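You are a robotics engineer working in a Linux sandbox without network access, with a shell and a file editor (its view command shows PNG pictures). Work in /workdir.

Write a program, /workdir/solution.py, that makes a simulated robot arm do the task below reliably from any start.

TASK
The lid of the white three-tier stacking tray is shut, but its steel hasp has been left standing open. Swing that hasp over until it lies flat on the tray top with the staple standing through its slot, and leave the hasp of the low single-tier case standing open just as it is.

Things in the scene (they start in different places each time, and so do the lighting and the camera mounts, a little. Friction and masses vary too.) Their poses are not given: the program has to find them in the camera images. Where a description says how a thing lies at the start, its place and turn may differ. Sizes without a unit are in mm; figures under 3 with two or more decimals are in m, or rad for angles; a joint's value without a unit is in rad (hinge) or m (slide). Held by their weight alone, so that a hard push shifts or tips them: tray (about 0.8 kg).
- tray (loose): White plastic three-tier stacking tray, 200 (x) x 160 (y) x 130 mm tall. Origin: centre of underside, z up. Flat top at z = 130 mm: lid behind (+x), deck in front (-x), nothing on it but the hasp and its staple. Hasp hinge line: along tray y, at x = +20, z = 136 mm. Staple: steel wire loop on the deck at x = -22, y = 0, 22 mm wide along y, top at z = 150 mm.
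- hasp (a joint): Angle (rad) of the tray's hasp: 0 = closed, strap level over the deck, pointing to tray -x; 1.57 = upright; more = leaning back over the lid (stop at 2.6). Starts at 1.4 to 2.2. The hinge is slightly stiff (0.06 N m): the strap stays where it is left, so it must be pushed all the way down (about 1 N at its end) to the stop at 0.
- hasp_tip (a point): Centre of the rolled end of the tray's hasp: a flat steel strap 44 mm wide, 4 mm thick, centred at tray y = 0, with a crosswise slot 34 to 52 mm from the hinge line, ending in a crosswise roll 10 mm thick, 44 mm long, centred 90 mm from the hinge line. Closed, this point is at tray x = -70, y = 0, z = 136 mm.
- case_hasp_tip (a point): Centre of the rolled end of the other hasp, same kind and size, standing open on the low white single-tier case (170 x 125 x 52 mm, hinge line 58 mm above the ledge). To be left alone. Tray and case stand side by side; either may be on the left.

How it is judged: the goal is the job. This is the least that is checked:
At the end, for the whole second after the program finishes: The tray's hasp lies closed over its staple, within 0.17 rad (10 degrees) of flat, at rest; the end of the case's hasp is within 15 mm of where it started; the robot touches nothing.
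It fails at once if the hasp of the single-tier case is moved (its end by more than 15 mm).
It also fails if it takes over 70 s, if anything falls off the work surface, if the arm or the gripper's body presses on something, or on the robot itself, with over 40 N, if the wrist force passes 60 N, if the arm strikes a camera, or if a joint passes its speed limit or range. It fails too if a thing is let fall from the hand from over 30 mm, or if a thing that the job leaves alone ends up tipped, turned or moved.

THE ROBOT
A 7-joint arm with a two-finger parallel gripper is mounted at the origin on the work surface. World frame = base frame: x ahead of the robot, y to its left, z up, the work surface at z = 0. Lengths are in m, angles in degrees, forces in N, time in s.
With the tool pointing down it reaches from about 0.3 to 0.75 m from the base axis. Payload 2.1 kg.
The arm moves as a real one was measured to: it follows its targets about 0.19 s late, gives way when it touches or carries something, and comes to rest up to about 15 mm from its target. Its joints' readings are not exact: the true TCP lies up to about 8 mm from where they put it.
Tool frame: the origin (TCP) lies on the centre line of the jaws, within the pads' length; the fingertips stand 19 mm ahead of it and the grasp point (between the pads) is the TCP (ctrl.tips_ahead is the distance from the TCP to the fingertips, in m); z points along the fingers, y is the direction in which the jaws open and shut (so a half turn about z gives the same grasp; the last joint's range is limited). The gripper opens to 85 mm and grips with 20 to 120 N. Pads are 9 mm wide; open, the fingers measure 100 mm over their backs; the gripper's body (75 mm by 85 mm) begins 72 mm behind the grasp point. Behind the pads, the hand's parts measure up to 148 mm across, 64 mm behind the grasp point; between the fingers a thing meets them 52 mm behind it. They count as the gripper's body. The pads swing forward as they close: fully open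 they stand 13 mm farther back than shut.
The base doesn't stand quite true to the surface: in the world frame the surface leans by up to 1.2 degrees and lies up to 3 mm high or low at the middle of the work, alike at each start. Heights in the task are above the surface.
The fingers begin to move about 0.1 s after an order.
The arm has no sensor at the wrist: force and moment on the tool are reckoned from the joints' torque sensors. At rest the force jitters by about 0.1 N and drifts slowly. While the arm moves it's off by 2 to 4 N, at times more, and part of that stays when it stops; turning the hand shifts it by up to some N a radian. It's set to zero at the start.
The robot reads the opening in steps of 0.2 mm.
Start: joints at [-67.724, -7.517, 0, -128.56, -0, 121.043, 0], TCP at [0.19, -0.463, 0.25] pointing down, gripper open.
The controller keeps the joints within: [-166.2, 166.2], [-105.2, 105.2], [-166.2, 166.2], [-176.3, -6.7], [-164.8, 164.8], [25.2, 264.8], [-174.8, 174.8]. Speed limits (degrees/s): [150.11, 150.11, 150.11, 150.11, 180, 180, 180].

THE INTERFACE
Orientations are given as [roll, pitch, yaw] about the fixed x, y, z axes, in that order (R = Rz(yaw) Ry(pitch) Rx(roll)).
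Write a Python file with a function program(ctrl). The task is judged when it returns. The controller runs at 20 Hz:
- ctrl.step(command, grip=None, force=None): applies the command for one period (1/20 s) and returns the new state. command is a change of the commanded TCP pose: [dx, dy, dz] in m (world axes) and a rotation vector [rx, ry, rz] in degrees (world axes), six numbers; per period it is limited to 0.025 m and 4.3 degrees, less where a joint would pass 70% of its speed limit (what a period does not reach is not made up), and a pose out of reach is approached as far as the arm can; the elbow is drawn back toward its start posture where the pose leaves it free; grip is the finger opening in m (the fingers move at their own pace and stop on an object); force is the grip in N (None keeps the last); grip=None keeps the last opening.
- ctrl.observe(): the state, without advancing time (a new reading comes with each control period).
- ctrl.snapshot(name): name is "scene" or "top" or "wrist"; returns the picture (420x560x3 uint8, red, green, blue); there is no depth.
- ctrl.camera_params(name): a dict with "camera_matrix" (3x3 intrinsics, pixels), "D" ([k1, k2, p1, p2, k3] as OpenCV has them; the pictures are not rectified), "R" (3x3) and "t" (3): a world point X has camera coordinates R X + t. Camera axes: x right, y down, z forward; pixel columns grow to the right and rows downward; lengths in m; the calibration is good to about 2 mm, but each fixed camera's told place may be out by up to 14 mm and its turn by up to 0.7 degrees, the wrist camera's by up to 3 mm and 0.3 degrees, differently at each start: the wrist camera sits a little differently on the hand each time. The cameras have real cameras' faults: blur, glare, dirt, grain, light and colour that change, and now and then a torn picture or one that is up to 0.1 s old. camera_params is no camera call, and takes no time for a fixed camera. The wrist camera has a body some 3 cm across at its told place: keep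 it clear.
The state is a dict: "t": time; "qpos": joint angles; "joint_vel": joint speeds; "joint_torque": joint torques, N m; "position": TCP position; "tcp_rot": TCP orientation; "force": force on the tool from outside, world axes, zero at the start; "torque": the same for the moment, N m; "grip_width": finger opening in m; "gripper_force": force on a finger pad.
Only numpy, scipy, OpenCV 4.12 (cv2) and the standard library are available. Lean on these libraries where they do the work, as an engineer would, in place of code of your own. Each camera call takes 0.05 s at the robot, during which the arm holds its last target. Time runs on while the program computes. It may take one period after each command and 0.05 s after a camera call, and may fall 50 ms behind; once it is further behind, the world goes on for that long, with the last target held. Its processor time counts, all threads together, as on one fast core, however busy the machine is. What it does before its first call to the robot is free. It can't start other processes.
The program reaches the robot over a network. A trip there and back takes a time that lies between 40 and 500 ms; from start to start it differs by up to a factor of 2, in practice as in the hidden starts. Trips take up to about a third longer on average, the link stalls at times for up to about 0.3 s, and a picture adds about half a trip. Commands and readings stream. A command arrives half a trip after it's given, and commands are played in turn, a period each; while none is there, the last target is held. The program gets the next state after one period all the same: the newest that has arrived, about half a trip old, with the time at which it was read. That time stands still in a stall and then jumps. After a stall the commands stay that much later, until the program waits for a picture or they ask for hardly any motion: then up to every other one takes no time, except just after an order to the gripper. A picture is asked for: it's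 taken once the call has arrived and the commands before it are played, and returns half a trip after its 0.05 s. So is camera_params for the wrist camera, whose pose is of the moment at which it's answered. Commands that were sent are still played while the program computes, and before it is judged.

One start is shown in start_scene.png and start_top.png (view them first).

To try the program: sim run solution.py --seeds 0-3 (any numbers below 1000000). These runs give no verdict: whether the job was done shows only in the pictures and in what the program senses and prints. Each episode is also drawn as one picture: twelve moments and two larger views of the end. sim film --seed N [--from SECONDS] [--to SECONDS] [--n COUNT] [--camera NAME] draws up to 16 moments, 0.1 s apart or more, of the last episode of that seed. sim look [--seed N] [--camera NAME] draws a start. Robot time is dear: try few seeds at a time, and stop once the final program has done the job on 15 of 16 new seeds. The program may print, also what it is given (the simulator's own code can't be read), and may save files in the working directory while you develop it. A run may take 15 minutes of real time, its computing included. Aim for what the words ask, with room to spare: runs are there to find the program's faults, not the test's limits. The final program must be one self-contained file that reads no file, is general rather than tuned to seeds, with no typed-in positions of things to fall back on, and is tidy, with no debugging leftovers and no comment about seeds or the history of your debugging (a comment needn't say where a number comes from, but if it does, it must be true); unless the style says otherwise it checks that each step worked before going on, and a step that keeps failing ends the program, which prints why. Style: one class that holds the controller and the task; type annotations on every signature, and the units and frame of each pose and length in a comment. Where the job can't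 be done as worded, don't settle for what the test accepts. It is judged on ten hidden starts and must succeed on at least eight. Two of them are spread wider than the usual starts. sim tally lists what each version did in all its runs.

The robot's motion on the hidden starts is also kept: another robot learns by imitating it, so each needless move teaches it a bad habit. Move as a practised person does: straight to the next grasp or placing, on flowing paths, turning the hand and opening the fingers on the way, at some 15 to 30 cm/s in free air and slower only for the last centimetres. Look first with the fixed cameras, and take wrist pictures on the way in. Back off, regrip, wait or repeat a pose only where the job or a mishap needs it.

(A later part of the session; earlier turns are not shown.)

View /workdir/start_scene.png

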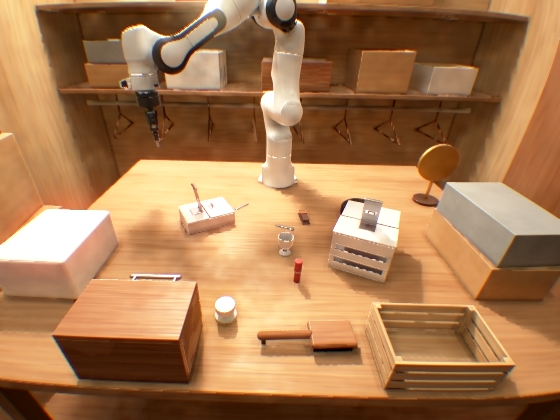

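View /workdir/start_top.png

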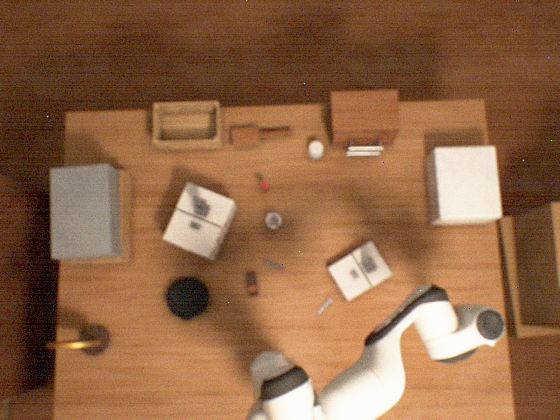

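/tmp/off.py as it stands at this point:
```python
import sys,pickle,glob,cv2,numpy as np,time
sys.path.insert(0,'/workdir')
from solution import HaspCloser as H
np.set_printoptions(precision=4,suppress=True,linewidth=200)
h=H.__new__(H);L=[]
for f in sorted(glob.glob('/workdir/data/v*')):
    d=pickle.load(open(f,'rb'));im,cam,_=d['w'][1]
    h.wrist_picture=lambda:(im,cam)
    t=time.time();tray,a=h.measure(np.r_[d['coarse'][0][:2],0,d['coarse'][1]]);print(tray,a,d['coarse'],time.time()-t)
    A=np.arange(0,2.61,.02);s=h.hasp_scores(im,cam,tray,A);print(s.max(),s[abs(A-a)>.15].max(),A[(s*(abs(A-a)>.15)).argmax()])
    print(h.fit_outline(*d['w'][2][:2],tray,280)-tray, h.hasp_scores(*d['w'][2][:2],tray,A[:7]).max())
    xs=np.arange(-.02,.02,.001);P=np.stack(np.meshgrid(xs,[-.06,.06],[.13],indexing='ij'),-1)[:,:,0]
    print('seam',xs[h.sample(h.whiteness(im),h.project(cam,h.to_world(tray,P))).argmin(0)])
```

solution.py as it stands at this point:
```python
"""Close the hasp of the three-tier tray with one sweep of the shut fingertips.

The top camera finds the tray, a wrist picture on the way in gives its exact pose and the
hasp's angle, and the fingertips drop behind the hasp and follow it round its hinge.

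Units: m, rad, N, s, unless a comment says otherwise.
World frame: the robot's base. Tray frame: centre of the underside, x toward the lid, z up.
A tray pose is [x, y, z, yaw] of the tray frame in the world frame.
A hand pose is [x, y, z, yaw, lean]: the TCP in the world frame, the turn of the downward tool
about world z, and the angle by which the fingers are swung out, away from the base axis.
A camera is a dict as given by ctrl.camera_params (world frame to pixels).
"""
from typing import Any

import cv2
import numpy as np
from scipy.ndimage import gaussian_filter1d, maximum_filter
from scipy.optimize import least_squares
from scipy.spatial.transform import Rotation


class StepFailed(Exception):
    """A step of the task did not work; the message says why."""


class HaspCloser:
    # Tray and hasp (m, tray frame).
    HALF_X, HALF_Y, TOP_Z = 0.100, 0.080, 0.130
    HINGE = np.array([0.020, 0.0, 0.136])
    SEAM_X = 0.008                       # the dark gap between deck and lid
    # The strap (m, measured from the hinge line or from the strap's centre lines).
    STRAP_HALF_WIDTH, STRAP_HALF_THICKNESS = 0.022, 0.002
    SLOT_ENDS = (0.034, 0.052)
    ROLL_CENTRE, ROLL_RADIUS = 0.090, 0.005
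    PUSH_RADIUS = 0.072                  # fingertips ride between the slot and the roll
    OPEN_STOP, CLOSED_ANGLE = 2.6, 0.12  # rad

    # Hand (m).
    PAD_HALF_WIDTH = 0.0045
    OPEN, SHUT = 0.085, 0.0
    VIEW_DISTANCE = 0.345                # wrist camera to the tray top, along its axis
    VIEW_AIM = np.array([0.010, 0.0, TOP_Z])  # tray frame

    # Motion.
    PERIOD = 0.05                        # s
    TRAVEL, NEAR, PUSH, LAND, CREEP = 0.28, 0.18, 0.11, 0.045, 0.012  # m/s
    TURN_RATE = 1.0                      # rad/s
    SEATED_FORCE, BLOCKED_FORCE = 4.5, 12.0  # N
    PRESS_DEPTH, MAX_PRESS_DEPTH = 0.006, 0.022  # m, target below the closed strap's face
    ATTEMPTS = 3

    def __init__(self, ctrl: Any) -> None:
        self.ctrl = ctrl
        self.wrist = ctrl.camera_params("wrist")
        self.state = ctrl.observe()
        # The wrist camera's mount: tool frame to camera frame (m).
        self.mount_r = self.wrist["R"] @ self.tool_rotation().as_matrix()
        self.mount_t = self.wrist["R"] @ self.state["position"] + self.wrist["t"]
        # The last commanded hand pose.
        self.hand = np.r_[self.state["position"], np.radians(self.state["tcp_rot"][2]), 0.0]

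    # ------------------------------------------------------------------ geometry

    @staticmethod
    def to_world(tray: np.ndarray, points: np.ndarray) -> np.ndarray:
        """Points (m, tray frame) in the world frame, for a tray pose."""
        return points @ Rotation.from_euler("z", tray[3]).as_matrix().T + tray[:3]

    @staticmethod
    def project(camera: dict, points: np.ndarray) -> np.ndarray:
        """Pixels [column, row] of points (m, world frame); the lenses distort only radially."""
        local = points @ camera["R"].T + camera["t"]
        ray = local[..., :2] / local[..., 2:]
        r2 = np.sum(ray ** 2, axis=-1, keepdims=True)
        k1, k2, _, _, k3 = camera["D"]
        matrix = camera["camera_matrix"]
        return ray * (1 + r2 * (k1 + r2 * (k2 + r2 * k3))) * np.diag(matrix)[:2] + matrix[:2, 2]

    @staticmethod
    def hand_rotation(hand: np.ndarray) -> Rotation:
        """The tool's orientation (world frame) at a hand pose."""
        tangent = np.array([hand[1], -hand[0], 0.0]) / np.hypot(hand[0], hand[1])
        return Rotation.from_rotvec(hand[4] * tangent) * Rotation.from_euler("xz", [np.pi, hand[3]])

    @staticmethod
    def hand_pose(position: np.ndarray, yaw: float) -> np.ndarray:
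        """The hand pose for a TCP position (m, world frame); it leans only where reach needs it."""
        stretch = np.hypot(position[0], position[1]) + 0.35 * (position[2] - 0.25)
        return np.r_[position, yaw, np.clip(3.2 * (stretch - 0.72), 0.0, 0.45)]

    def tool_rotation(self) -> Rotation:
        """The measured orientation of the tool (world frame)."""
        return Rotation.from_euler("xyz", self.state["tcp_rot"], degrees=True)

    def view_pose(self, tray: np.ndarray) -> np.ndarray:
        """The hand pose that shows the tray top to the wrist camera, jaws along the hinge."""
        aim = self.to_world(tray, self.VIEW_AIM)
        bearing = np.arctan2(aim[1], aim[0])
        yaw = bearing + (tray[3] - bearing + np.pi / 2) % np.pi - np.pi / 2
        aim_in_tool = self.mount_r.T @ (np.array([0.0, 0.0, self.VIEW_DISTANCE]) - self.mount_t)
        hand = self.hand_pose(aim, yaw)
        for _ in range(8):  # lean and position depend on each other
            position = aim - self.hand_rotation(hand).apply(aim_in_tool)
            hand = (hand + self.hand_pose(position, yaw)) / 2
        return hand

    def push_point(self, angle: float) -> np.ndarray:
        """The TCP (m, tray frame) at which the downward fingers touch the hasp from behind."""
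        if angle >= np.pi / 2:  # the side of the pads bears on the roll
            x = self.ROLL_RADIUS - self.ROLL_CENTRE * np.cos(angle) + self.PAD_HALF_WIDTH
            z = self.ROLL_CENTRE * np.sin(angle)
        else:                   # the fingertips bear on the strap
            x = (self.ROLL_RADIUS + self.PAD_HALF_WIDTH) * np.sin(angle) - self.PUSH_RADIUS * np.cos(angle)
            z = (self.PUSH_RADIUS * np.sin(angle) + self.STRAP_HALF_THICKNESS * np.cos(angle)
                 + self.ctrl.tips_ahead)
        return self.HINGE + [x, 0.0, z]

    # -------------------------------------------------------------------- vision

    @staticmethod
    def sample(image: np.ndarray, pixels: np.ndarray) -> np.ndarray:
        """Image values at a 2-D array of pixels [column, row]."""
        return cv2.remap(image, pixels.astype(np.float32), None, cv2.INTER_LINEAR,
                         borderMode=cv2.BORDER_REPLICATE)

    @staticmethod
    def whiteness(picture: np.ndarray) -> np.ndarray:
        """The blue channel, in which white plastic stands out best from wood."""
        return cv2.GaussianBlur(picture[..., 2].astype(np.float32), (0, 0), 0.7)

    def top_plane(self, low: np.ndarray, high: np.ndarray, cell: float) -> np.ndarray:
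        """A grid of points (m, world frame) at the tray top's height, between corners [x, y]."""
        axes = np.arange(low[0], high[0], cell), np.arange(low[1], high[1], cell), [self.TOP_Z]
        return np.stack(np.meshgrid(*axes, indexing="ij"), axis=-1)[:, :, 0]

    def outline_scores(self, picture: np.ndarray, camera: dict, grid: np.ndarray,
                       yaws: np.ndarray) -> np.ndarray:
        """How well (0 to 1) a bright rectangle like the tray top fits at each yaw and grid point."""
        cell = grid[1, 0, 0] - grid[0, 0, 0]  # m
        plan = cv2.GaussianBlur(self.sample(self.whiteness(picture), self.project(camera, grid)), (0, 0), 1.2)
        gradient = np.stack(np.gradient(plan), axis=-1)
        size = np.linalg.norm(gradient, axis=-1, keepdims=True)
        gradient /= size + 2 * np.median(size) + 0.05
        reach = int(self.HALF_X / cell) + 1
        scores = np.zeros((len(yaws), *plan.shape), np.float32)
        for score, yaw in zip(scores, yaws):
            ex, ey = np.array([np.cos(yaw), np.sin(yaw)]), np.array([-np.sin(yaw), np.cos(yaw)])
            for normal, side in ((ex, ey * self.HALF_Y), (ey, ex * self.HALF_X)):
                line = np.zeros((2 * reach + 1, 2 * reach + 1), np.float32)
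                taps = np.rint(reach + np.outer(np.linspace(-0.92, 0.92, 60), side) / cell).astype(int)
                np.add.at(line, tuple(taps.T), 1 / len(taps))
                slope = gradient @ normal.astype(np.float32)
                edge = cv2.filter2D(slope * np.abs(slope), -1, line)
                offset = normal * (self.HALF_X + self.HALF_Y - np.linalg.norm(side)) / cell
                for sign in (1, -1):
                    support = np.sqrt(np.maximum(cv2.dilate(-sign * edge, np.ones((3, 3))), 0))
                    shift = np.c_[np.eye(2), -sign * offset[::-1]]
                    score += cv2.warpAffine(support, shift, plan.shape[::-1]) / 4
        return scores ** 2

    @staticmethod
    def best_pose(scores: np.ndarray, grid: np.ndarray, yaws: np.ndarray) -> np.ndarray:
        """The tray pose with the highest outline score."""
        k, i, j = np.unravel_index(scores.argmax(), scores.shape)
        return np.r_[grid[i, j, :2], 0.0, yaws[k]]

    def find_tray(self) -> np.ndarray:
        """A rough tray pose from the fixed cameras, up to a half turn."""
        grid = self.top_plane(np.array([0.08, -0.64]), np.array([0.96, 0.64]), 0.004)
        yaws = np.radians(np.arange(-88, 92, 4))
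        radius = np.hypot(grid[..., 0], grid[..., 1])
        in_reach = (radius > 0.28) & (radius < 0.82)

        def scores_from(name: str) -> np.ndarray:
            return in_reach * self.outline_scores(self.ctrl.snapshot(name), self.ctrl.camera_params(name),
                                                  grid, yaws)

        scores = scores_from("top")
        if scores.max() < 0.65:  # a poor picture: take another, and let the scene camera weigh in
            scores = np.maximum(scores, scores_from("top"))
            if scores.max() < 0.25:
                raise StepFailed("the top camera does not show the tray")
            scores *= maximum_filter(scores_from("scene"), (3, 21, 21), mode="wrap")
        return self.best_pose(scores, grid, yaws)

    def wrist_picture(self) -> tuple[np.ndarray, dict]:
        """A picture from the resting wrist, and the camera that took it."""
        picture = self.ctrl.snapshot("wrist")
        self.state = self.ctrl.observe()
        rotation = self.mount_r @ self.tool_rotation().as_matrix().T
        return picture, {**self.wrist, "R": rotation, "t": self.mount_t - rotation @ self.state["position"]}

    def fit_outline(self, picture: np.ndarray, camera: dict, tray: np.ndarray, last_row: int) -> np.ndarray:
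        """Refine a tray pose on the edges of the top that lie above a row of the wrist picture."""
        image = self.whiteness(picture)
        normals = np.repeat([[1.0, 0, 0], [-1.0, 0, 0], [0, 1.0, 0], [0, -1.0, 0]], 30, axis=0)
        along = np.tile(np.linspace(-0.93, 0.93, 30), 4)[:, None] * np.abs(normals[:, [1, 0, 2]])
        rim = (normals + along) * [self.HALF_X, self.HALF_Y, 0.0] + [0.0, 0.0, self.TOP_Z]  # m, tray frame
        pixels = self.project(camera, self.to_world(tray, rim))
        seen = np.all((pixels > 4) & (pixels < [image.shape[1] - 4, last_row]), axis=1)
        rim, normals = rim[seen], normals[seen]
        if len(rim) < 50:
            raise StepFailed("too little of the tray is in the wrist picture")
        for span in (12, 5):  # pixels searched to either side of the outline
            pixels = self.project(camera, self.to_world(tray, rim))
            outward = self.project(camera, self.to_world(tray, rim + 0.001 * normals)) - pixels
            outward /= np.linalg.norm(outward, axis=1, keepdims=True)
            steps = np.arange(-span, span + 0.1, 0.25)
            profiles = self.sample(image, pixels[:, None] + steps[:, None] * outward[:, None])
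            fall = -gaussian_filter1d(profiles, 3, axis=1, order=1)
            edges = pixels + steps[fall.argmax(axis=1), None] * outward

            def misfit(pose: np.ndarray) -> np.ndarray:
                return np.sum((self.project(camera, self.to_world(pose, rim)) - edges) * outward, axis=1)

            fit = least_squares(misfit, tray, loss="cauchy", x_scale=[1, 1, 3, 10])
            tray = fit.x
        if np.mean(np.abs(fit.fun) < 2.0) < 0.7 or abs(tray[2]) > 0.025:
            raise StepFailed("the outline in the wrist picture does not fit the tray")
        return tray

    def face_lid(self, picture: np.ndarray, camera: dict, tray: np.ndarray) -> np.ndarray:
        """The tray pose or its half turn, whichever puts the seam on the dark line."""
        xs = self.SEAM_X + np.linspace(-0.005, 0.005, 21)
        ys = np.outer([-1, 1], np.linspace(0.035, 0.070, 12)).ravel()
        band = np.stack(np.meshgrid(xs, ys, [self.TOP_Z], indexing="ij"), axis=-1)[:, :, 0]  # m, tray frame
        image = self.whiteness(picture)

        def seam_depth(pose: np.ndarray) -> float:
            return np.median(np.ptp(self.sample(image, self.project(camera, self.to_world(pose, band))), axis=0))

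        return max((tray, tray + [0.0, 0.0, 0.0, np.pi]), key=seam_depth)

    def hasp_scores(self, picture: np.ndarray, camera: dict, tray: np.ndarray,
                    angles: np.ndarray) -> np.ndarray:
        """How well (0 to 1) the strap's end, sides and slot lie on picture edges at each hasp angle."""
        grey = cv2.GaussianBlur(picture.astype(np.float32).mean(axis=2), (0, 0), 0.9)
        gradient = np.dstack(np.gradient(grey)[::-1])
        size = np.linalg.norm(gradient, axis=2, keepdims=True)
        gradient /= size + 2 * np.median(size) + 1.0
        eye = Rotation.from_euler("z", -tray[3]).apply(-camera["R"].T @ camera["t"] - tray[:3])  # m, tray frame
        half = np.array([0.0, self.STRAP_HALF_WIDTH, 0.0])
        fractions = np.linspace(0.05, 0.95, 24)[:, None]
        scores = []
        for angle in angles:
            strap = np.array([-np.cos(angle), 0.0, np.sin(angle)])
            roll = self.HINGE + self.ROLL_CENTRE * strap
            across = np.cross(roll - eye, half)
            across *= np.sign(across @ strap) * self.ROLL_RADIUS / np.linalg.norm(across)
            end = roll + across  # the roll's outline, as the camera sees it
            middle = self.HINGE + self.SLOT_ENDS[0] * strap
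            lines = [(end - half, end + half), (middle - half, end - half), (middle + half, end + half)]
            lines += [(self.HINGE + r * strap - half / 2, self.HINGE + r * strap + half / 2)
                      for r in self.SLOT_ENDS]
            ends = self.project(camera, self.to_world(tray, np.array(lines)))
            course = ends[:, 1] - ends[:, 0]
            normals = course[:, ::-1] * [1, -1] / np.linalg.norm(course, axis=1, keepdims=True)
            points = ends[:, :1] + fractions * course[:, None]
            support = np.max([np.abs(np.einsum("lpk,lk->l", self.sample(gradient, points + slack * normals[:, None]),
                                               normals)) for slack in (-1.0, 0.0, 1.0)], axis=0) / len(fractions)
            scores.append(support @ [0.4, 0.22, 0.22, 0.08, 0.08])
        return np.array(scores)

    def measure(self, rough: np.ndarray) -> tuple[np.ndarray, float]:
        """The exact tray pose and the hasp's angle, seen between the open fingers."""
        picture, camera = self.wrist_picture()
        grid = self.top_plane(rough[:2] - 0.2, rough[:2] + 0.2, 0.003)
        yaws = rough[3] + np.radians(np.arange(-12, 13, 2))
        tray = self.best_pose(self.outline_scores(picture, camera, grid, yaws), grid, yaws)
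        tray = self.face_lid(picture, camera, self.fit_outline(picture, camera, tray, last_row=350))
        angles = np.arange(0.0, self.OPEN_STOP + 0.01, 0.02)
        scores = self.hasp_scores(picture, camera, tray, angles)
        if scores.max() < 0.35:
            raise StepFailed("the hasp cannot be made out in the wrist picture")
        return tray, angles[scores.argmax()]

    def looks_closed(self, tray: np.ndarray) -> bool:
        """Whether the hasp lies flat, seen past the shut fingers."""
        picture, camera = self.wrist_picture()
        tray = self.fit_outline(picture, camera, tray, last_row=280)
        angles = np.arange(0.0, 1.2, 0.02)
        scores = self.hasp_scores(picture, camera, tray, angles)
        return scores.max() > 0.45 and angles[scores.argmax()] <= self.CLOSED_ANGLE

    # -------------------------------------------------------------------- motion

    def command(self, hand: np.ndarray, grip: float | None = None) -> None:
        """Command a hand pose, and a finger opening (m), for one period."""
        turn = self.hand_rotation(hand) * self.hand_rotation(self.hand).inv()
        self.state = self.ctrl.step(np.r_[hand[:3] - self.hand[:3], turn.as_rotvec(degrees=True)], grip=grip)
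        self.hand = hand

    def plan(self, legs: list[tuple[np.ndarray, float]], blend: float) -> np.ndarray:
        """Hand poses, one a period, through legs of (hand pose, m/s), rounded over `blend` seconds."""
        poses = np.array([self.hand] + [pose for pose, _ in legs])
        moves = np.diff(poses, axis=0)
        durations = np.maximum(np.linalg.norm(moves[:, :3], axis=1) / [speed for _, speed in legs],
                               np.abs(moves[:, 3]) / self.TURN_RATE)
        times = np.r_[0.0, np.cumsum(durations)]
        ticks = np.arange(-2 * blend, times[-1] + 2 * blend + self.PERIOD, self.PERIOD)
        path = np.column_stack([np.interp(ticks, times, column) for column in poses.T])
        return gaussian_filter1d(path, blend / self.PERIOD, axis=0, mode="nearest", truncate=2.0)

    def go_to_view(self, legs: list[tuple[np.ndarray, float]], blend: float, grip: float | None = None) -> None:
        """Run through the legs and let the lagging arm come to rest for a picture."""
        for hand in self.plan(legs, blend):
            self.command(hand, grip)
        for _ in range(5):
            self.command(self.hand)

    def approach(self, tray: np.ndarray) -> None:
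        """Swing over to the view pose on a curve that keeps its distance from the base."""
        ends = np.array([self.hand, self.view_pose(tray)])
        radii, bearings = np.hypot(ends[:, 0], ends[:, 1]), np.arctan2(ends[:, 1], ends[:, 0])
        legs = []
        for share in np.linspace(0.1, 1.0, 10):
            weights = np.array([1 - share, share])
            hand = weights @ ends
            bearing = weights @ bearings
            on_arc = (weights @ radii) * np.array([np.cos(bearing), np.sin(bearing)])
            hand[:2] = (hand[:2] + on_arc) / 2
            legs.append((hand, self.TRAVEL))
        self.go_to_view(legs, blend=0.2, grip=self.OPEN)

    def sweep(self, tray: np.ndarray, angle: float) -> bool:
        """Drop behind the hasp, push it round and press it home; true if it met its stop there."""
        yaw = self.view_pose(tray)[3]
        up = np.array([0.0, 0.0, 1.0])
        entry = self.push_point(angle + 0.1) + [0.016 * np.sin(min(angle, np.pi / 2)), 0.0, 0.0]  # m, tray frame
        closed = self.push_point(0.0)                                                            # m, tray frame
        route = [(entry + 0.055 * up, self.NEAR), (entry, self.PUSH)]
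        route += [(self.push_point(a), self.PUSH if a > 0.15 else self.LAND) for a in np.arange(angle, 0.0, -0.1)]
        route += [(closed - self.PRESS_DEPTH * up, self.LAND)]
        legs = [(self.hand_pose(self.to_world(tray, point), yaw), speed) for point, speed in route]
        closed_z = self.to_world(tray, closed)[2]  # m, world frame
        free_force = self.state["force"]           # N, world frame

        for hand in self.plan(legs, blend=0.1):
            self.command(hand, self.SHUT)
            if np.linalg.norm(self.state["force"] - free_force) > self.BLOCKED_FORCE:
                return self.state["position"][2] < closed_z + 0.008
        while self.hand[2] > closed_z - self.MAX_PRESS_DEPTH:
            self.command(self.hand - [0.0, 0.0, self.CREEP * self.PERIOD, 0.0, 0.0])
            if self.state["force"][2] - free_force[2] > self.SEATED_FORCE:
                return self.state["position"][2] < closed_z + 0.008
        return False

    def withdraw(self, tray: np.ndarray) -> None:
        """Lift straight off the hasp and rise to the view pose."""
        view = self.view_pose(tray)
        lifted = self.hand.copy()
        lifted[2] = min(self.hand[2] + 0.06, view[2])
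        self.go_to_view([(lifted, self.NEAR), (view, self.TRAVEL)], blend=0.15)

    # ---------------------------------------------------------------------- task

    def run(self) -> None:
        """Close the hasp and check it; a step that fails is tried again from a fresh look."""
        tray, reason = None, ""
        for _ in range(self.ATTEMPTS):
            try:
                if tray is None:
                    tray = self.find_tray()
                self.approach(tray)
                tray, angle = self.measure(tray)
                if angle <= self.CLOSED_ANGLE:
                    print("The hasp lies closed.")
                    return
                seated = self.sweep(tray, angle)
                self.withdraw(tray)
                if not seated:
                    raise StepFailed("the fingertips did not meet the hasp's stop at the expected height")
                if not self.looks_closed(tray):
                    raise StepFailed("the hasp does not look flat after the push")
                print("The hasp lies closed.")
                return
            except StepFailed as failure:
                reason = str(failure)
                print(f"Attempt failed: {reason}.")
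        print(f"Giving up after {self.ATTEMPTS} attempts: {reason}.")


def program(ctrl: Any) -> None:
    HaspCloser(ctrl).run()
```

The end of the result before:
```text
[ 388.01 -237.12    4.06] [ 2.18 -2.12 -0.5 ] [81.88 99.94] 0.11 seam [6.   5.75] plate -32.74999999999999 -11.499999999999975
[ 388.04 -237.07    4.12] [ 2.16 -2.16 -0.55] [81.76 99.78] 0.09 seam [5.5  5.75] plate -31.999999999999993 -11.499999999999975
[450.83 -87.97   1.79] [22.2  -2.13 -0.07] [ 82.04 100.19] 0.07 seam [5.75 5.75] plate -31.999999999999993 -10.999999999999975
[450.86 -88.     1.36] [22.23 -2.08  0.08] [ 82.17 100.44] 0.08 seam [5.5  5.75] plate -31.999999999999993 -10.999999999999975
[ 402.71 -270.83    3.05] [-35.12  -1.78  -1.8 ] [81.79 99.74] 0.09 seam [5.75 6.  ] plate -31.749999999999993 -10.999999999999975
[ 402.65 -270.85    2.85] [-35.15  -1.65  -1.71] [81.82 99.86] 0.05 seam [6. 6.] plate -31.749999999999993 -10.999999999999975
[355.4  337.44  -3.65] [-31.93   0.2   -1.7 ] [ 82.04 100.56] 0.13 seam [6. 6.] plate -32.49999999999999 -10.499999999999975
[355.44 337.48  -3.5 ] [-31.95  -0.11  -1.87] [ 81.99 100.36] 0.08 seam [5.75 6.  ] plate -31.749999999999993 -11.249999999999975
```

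```bash
cd /workdir; python3 - <<'E'
s=open('solution.py').read()
def rep(a,b,n=1):
    global s
    assert s.count(a)>=1,a
    s=s.replace(a,b)
rep("A tray pose is [x, y, z, yaw] of","A tray pose is [x, y, z, roll, pitch, yaw] of")
rep("SEAM_X = 0.008                       # the dark gap between deck and lid","SEAM_X = 0.006                       # the dark gap between deck and lid\n    LID_OVERHANG = 0.002                 # at each side")
rep('''return points @ Rotation.from_euler("z", tray[3]).as_matrix().T + tray[:3]''','''return points @ Rotation.from_euler("xyz", tray[3:]).as_matrix().T + tray[:3]''')
rep("(tray[3] - bearing","(tray[5] - bearing")
rep("np.r_[grid[i, j, :2], 0.0, yaws[k]]","np.r_[grid[i, j, :2], 0.0, 0.0, 0.0, yaws[k]]")
rep("rough[3] +","rough[5] +")
rep('''Rotation.from_euler("z", -tray[3]).apply(-camera["R"].T @ camera["t"] - tray[:3])  # m, tray frame''','''Rotation.from_euler("xyz", tray[3:]).inv().apply(-camera["R"].T @ camera["t"] - tray[:3])''')
rep("        eye = ","        # The camera's centre and the strap's points: m, tray frame.\n        eye = ")
rep("max((tray, tray + [0.0, 0.0, 0.0, np.pi]), key=seam_depth)","max((tray, tray + [0.0, 0.0, 0.0, 0.0, 0.0, np.pi]), key=seam_depth)")
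rep('''"""The tray pose or its half turn''','''"""A level tray pose or its half turn''')
rep("np.linspace(-0.005, 0.005, 21)","np.linspace(-0.0055, 0.0055, 23)")
rep('''        pixels = self.project(camera, self.to_world(tray, rim))
        seen''','''        rim[:, 1] += self.LID_OVERHANG * normals[:, 1] * (rim[:, 0] > self.SEAM_X)
        pixels = self.project(camera, self.to_world(tray, rim))
        seen''')
rep("for span in (12, 5):","prior_tilt = tray[3:5]\n        for span in (12, 6, 4):")
rep('''                return np.sum((self.project(camera, self.to_world(pose, rim)) - edges) * outward, axis=1)
''','''                gaps = np.sum((self.project(camera, self.to_world(pose, rim)) - edges) * outward, axis=1)
                return np.r_[gaps, 20.0 * (pose[3:5] - prior_tilt)]
''')
rep('''loss="cauchy", x_scale=[1, 1, 3, 10])''','''loss="cauchy", f_scale=span / 6, x_scale="jac")''')
rep("< 2.0) < 0.7 or abs(tray[2]) > 0.025","< 1.5) < 0.6 or abs(tray[2]) > 0.025 or np.abs(tray[3:5]).max() > 0.1")
rep("tray = self.face_lid(picture, camera, self.fit_outline(picture, camera, tray, last_row=350))","tray = self.fit_outline(picture, camera, self.face_lid(picture, camera, tray), last_row=350)")
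rep("scores.append(support @ [0.4, 0.22, 0.22, 0.08, 0.08])","scores.append((np.sqrt(support) @ [0.34, 0.25, 0.25, 0.08, 0.08]) ** 2)")
open('solution.py','w').write(s)
E
sed -i "s/\[:2\],0,d\['coarse'\]\[1\]/[:2],0,0,0,d['coarse'][1]/" /tmp/off.py; sed -i '/xs=np\|seam/d' /tmp/off.py; python3 /tmp/off.py
```

```text
[ 0.3893 -0.2419  0.004  -0.0377 -0.008   0.0375] 1.44 (array([ 0.388, -0.236,  0.13 ]), np.float64(0.0)) 0.09999251365661621
0.7115637255427324 0.5115694308986715 1.22
[ 0.001   0.0026 -0.0001  0.0082 -0.0016  0.0018] 0.09417579200746624
[ 0.4532 -0.0923  0.0019 -0.0372 -0.0042  0.3877] 1.76 (array([ 0.46 , -0.072,  0.13 ]), np.float64(0.3490658503988659)) 0.0938725471496582
0.7614565767590606 0.5028041221996667 1.58
[ 0.0001  0.0017  0.0001 -0.0017  0.0007  0.0025] 0.0823434275072215
[ 0.4033 -0.2761  0.0028 -0.0304 -0.0267 -0.6129] 2.16 (array([ 0.4  , -0.256,  0.13 ]), np.float64(-0.6283185307179586)) 0.09553694725036621
0.6603384598865162 0.490474329155195 2.0
[-0.0016  0.0042  0.0004  0.003  -0.0032 -0.0011] 0.11490545324567188
[ 0.3594  0.3354 -0.0034  0.0027 -0.0345 -0.5574] 1.82 (array([0.32, 0.34, 0.13]), np.float64(-0.5585053606381855)) 0.08945226669311523
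0.7297878650482655 0.5780927350719537 1.18
[-0.0009  0.0033  0.0006  0.0028  0.0004  0.0036] 0.09955621157884906
```

```bash
cd /workdir; cat > dbg_tail.py <<'E'

import pickle, time
class Dbg(HaspCloser):
    def __init__(s,c):
        s.d=dict(pics=[],log=[],ev=[]);super().__init__(c)
    def wrist_picture(s):
        r=super().wrist_picture();s.d['pics'].append(r);print(' pic t=%.1f'%s.state['t'],'rest err',((s.state['position']-s.hand[:3])*1000).round(1),'jv',np.abs(s.state['joint_vel']).max().round(1),'lean',s.hand[4].round(2));return r
    def find_tray(s):
        r=super().find_tray();s.d['rough']=r;return r
    def hasp_scores(s,p,c,t,A):
        r=super().hasp_scores(p,c,t,A);a=A[r.argmax()];o=r*(abs(A-a)>.2)
        s.d['ev'].append((t,a));print(' tray',(t[:3]*1000).round(1),np.degrees(t[3:]).round(1),'angle %.2f score %.2f next %.2f@%.2f'%(a,r.max(),o.max(),A[o.argmax()]));return r
    def command(s,h,grip=None):
        super().command(h,grip);s.d['log'].append(np.r_[s.state['t'],h,s.state['position'],s.state['force']])
    def sweep(s,t,a):
        n=len(s.d['log']);f=s.state['force'];r=super().sweep(t,a);s.d['sw']=(n,len(s.d['log']),t,f)
        p=Rotation.from_euler('xyz',t[3:]).inv().apply(s.state['position']-t[:3])-s.push_point(0)
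        print(' seated',r,'off mm',(p*1000).round(1),'F',(s.state['force']-f).round(1));return r
def program(ctrl):
    h=Dbg(ctrl)
    try:h.run()
    finally:pickle.dump(h.d,open('/workdir/data/r%d.pkl'%int(time.time()*1000),'wb'))
E
cat solution.py dbg_tail.py > dbg.py; sim run dbg.py --seeds 5,9,25
cat > /tmp/tr.py <<'E'
import pickle,glob,sys,numpy as np
from scipy.spatial.transform import Rotation as R
np.set_printoptions(precision=1,suppress=True,linewidth=200)
for f in sorted(glob.glob('/workdir/data/r*'))[-int(sys.argv[1]):]:
    d=pickle.load(open(f,'rb'));a,b,t,f0=d['sw'];Ri=R.from_euler('xyz',t[3:]).inv();print(f)
    for i in range(a,min(b+30,len(d['log'])),3):
        l=d['log'][i];print(round(l[0],2),Ri.apply(l[1:4]-t[:3])*1000,Ri.apply(l[6:9]-t[:3])*1000,Ri.apply(l[9:12]-f0),'*' if i>=b else '')
E
python3 /tmp/tr.py 3
```

```text
seed 5: ran (20.02 s, 0.57 s of it while the program computed)
  peaks (forces smoothed over 0.04 s; joint_speed as a share of its limit): {'wrist_N': 10.95, 'joint_speed': 0.24}
  printed:
     pic t=4.6 rest err [ 4.1 -5.1 -3.9] jv 0.4 lean 0.0
     tray [ 404.5 -274.     3. ] [ -1.3  -1.4 -35.1] angle 2.14 score 0.66 next 0.48@1.94
     seated True off mm [ 4. -2.  2.] F [-2.5  2.   9.9]
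     pic t=11.5 rest err [ 1.5 -2.3 -2.5] jv 0.2 lean 0.0
     tray [ 403.4 -274.3    0.7] [ -1.3  -1.3 -35.1] angle 0.18 score 0.70 next 0.59@0.50
    Attempt failed: the hasp does not look flat after the push.
     pic t=13.4 rest err [ 1.9 -2.1 -2.1] jv 0.1 lean 0.0
     tray [ 404.  -275.2    2.5] [ -1.5  -1.5 -35.1] angle 0.18 score 0.71 next 0.60@0.48
     seated True off mm [ 1.7 -0.6  2.6] F [-4.4  2.8 10.5]
     pic t=18.5 rest err [ 1.9 -1.5 -2.6] jv 0.2 lean 0.0
     tray [ 4.033e+02 -2.736e+02 -4.000e-01] [ -1.   -1.3 -35.2] angle 0.10 score 0.76 next 0.70@0.32
    The hasp lies closed.
seed 9: ran (11.91 s, 0.53 s of it while the program computed)
  peaks (forces smoothed over 0.04 s; joint_speed as a share of its limit): {'wrist_N': 7.84, 'joint_speed': 0.21}
  printed:
     pic t=4.7 rest err [ 3.3 -0.9 -2.4] jv 1.8 lean 0.0
     tray [453.7 -89.6   1.6] [-1.8 -0.3 22.3] angle 1.68 score 0.73 next 0.44@1.28
     seated True off mm [4.2 0.6 1.2] F [-2.2  1.1  8.3]
     pic t=10.4 rest err [ 3.4 -0.5 -2.1] jv 0.5 lean 0.0
     tray [ 4.531e+02 -9.260e+01  3.000e-01] [-2.9 -0.2 22.3] angle 0.06 score 0.71 next 0.68@0.32
    The hasp lies closed.
seed 25: ran (26.35 s, 0.67 s of it while the program computed)
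  peaks (forces smoothed over 0.04 s; joint_speed as a share of its limit): {'wrist_N': 7.73, 'joint_speed': 0.25}
  printed:
     pic t=5.5 rest err [ 2.1 -0.1 -1.8] jv 2.4 lean 0.0
     tray [674.6  13.6   2.7] [ -0.9  -2.4 -41.5] angle 1.54 score 0.87 next 0.52@1.22
     seated True off mm [7.  3.1 2.8] F [-1.3 -1.2 11.5]
     pic t=11.3 rest err [ 1.8 -1.7 -2.5] jv 0.6 lean 0.0
     tray [673.3  16.6  -0.8] [ -0.6  -1.9 -41.5] angle 0.20 score 0.63 next 0.61@0.46
    Attempt failed: the hasp does not look flat after the push.
     pic t=13.0 rest err [ 2.3 -2.7 -1.6] jv 0.2 lean 0.0
     tray [673.4  15.6   2.5] [ -0.7  -2.3 -41.6] angle 1.30 score 0.63 next 0.60@0.22
     seated True off mm [7.6 1.  3. ] F [-0.7  0.3  9.8]
     pic t=18.1 rest err [ 1.6 -2.  -2.4] jv 0.8 lean 0.0
     tray [672.9  15.5  -1.8] [ -1.2  -2.  -41.5] angle 0.18 score 0.61 next 0.58@0.46
    Attempt failed: the hasp does not look flat after the push.
     pic t=19.8 rest err [ 2.3 -2.  -1.5] jv 0.3 lean 0.0
     tray [673.4  15.8   2.5] [ -0.7  -2.3 -41.5] angle 1.28 score 0.63 next 0.61@0.24
     seated True off mm [7.4 1.  3.1] F [ 0.1 -0.6  5.6]
     pic t=24.9 rest err [ 1.7 -1.6 -2.4] jv 0.7 lean 0.0
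     tray [ 6.725e+02  1.510e+01 -4.000e-01] [ -1.3  -2.  -41.5] angle 0.20 score 0.63 next 0.61@0.46
    Attempt failed: the hasp does not look flat after the push.
    Giving up after 3 attempts: the hasp does not look flat after the push.
seed 5 drawn, picture: /workdir/pics/film_9_5.png
seed 9 drawn, picture: /workdir/pics/film_9_9.png
seed 25 drawn, picture: /workdir/pics/film_9_25.png
3 run
/workdir/data/r1799220091384.pkl
4.87 [  8.5   7.1 310.8] [ 11.4   5.4 308.2] [0.2 0.3 0. ] 
5.02 [ 11.1   6.8 309.3] [ 11.5   5.5 308.3] [-0.   0.4  0.3] 
5.18 [ 25.    5.  301.4] [ 11.5   5.6 308.3] [-0.1  0.5  0.2] 
5.32 [ 46.5   2.3 288.5] [ 11.5   5.6 308.3] [ 0.1  0.3 -0.1] 
5.48 [ 61.    0.4 274. ] [ 12.1   6.1 308.3] [-0.1 -0.3 -0.5] 
5.62 [ 64.2   0.  257.9] [ 15.5   7.7 306.6] [-1.   0.9  0.2] 
5.73 [ 64.1  -0.  241.6] [ 23.3   9.  302.4] [ 0.4 -0.5 -0.9] 
5.91 [ 60.5  -0.  228.8] [ 42.    7.6 290.2] [ 0.9  0.7 -1.4] 
6.04 [ 48.4  -0.  225.2] [ 54.5   5.7 276.7] [ 0.5  0.7 -0.1] 
6.2 [ 32.2  -0.  225.8] [ 62.1   3.9 258.6] [ 1.3  0.6 -1.7] 
6.35 [ 15.9  -0.  225.2] [ 65.3   1.7 243.6] [ 0.3 -0.1 -1.1] 
6.51 [  0.1  -0.  221.1] [ 62.4   1.  230. ] [ 2.4  0.6 -0.9] 
6.66 [-14.5  -0.  213.7] [ 53.7   0.1 222.5] [ 2.   0.2 -1. ] 
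6.82 [-27.3  -0.  203.6] [ 40.5  -1.8 221.4] [ 1.6  1.1 -0.3] 
6.95 [-37.9  -0.  191.1] [ 26.8  -2.1 222.1] [ 1.4  1.  -0.6] 
7.08 [-45.6  -0.  177.6] [ 13.2  -2.4 220.5] [ 1.8  0.5 -0.4] 
7.26 [-49.7  -0.  167. ] [ -5.6  -2.8 213.4] [ 1.2  1.7 -0.3] 
7.38 [-51.2  -0.  159.8] [-16.9  -2.7 205.5] [ 0.2 -0.3  0.7] 
7.55 [-51.8  -0.  153.9] [-29.5  -2.2 191.7] [1.5 1.1 0.4] 
7.68 [-52.   -0.  151.3] [-36.8  -1.6 179.8] [ 1.9  0.4 -0.4] 
7.88 [-52.    0.  150.4] [-44.3  -0.1 167.9] [ 0.9  0.3 -1. ] 
8.02 [-52.    0.1 148.6] [-47.    0.5 162.4] [ 0.7 -0.3 -1. ] 
8.17 [-52.    0.1 146.8] [-47.8   0.6 158.2] [-1.6  1.6  8.4] 
8.32 [-52.    0.1 147.4] [-47.8   0.5 158.3] [-2.8  2.8  5.8] *
8.46 [-52.   -0.1 152.9] [-47.8   0.5 158.2] [-2.5  2.7  6.1] *
8.62 [-51.7  -0.5 168.3] [-47.8   0.6 158.2] [-2.2  2.6  6.6] *
8.75 [-49.1  -1.2 193.7] [-47.8   0.6 158.2] [-2.1  2.5  6.5] *
8.92 [-40.9  -1.9 226. ] [-47.8   0.6 158.2] [-2.   2.5  6.2] *
9.07 [-27.2  -2.3 261.4] [-47.7   0.5 158.6] [-0.7  1.4 -0.4] *
9.19 [-14.1  -2.7 291.4] [-46.3  -0.7 162.2] [-0.1  0.8 -1.4] *
9.38 [ -6.9  -2.9 307.6] [-42.   -2.4 187.1] [ 0.2  0.3 -2.9] *
9.52 [ -5.   -2.9 311.9] [-33.8  -4.1 220.7] [-0.  -0.1 -2. ] *
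9.67 [ -4.9  -2.9 312.2] [-22.1  -5.4 259.3] [ 0.3  0.4 -0.7] *
/workdir/data/r1799220098048.pkl
13.58 [ -1.2  -1.3 313. ] [  1.5  -1.9 310.7] [-0.  0. -0.] 
13.72 [ -2.6  -1.2 310.2] [  1.5  -1.9 310.7] [-0.1  0.  -0.1] 
13.84 [-10.1  -1.  296. ] [  1.5  -1.9 310.7] [ 0.1  0.  -0. ] 
14.02 [-22.1  -0.6 273.1] [  1.5  -1.9 310.7] [ 0. -0. -0.] 
14.15 [-34.2  -0.3 249.4] [  1.5  -1.9 310.7] [ 0.1 -0.  -0.2] 
14.32 [-42.   -0.1 228.3] [  1.5  -1.8 310.6] [ 0.  -0.  -0.2] 
14.48 [-43.7  -0.  210.8] [ -1.8  -1.8 305.8] [ 0.6 -0.6  0.9] 
14.62 [-43.8  -0.  194.3] [ -9.5  -1.7 291.3] [0.3 0.7 1.7] 
14.74 [-45.5  -0.  178.9] [-16.1  -1.4 272.6] [ 0.1 -0.1  1.4] 
14.88 [-49.1   0.  167.9] [-26.2  -1.  247.3] [0.  0.7 1.2] 
15.08 [-51.1   0.  160.6] [-37.5  -0.7 220.5] [-0.1  0.1  0.7] 
15.22 [-51.7   0.  154.5] [-41.6  -0.8 207.3] [-1.1 -0.9  0.8] 
15.38 [-52.   -0.  151.4] [-43.5  -0.9 191.9] [ 0.2  0.2 -0.1] 
15.54 [-52.   0. 151.] [-46.3  -0.8 176.7] [ 0.2 -0.4  0.5] 
15.64 [-52.    0.  149.2] [-48.4  -0.7 169.2] [-0.1  0.   0.2] 
15.83 [-52.1   0.1 147.4] [-50.2  -0.6 162.4] [-0.5  0.4  1.1] 
15.98 [-52.1   0.1 145.6] [-50.3  -0.6 159.6] [-4.9 -0.5 10.6] 
16.14 [-52.1   0.1 146.2] [-50.4  -0.6 159.7] [-4.3 -0.7  8.3] *
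16.28 [-52.   -0.  151.7] [-50.4  -0.6 159.7] [-4.  -0.7  8.7] *
16.44 [-51.4  -0.4 167.1] [-50.4  -0.6 159.6] [-3.7 -0.7  9.2] *
16.52 [-48.3  -1.  192.5] [-50.4  -0.6 159.6] [-3.8 -0.8 10.2] *
16.73 [-39.5  -1.4 224.6] [-50.4  -0.6 159.5] [-4.4 -0.6 11.3] *
16.88 [-25.2  -1.7 260. ] [-50.4  -0.6 159.6] [-4.2 -0.7 10.5] *
17.02 [-11.3  -1.9 290.5] [-50.2  -0.6 159.9] [-3.4 -0.7  3.5] *
17.17 [ -3.4  -1.9 307.4] [-48.   -0.6 163.3] [-0.7  0.6 -0.1] *
17.33 [ -1.2  -2.  312.2] [-42.7  -0.9 184.4] [-1.   0.8 -1. ] *
17.49 [ -1.1  -2.  312.4] [-32.4  -1.3 221.5] [-0.8  0.  -0.3] *
/workdir/data/r1799220104249.pkl
19.93 [  1.4   0.6 312.5] [  4.4   0.6 310.8] [-0. -0. -0.] 
20.08 [  3.5   0.6 310.3] [  4.4   0.7 310.8] [ 0.1  0.  -0.1] 
20.23 [ 14.2   0.4 298.6] [  4.4   0.7 310.8] [ 0.1 -0.  -0.1] 
20.39 [ 27.    0.1 280.6] [  4.4   0.7 310.9] [ 0.1 -0.  -0.3] 
20.55 [ 30.9   0.  263.5] [  4.4   0.7 310.7] [ 0.2  0.2 -0.2] 
20.69 [ 31.   0. 247.] [  5.9   0.  308. ] [-0.1 -0.2  0.9] 
20.82 [ 28.7   0.  232.6] [ 11.6  -2.8 299.7] [0.1 0.6 0. ] 
21.0 [ 18.4   0.  225.6] [ 23.5  -6.5 278. ] [-0.   0.4 -0.1] 
21.15 [  2.9   0.  221.9] [ 29.1  -5.4 261. ] [-0.6 -0.5 -1.1] 
21.3 [-11.9   0.  215.3] [ 31.7  -2.4 246.9] [ 0.1 -0.7 -0.4] 
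21.44 [-25.1   0.  205.6] [ 31.3  -1.6 234. ] [ 1.3  0.6 -1.2] 
21.58 [-36.1   0.  193.6] [ 26.4  -0.3 223.6] [ 0.3  0.2 -0.9] 
21.74 [-44.5   0.  180. ] [ 14.    3.  216.1] [ 0.9  0.6 -1. ] 
21.89 [-49.2   0.  168.5] [ -1.1   5.2 210.8] [ 0.6  0.6 -0.4] 
22.06 [-51.   0. 161.] [-16.9   5.6 201.7] [ 0.3 -0.1 -0.9] 
22.19 [-51.7   0.  154.8] [-27.3   4.9 191. ] [ 0.   0.5 -0.5] 
22.32 [-52.    0.  151.5] [-35.5   3.8 178.5] [-0.4 -0.2 -2. ] 
22.49 [-52.   0. 151.] [-42.4   2.1 165.1] [-0.2  0.2 -0.6] 
22.64 [-52.    0.  149.8] [-44.6   1.1 160.2] [ 0.2 -0.8  2.1] *
22.77 [-52.   -0.  151.4] [-44.8   1.  160.1] [-0.3 -0.9  4. ] *
22.95 [-51.6  -0.1 159.7] [-44.8   1.  160. ] [-0.7 -1.   6.8] *
23.08 [-50.3  -0.3 178.8] [-44.8   1.  159.9] [-0.8 -1.1  7.1] *
23.26 [-45.1  -0.4 206.7] [-44.8   1.  160. ] [-0.5 -0.9  5.8] *
23.41 [-33.3  -0.2 240.1] [-44.7   1.  160.3] [-0.3 -0.4  1.5] *
23.56 [-17.7   0.2 274.1] [-44.1   1.5 163. ] [-0.1 -0.4 -0.2] *
23.63 [ -5.2   0.5 299.4] [-43.1   2.3 168.6] [ 0.1  0.2 -2.2] *
23.85 [  0.3   0.7 310.5] [-37.5   2.8 208.3] [-1.4  1.  -2.5] *
23.98 [  1.4   0.7 312.6] [-28.4   2.2 242. ] [ 0.4 -0.6 -0.7] *
```

```bash
cd /workdir; cat > /tmp/p.py <<'E'
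import pickle,glob,sys,cv2,numpy as np
sys.path.insert(0,'/workdir')
from solution import HaspCloser as H
L=[]
for f in sorted(glob.glob('/workdir/data/r*'))[-3:]:
    d=pickle.load(open(f,'rb'));row=[]
    for k in (1,-1):
        im,cam=d['pics'][k];t=d['ev'][k][0]
        big=cv2.resize(im[...,::-1],None,fx=4,fy=4,interpolation=cv2.INTER_CUBIC)
        P=lambda p:(H.project(cam,H.to_world(t,np.array(p)))*4+1.5).round().astype(int)
        for a,c in((0,(0,0,255)),(.17,(255,0,0))):
          for r in(.034,.052,.085,.095):
            for y in(-.022,.022):cv2.circle(big,tuple(P(H.HINGE+r*np.array([-np.cos(a),0,np.sin(a)])+[0,y,0])),2,c,-1)
        c=P([-.025,0,.13]);row.append(big[c[1]-380:c[1]+380,c[0]-280:c[0]+280])
    L.append(np.vstack(row))
cv2.imwrite('/tmp/w.png',np.hstack(L))
E
python3 /tmp/p.py
```

View /tmp/w.png

View /workdir/pics/film_9_25.png

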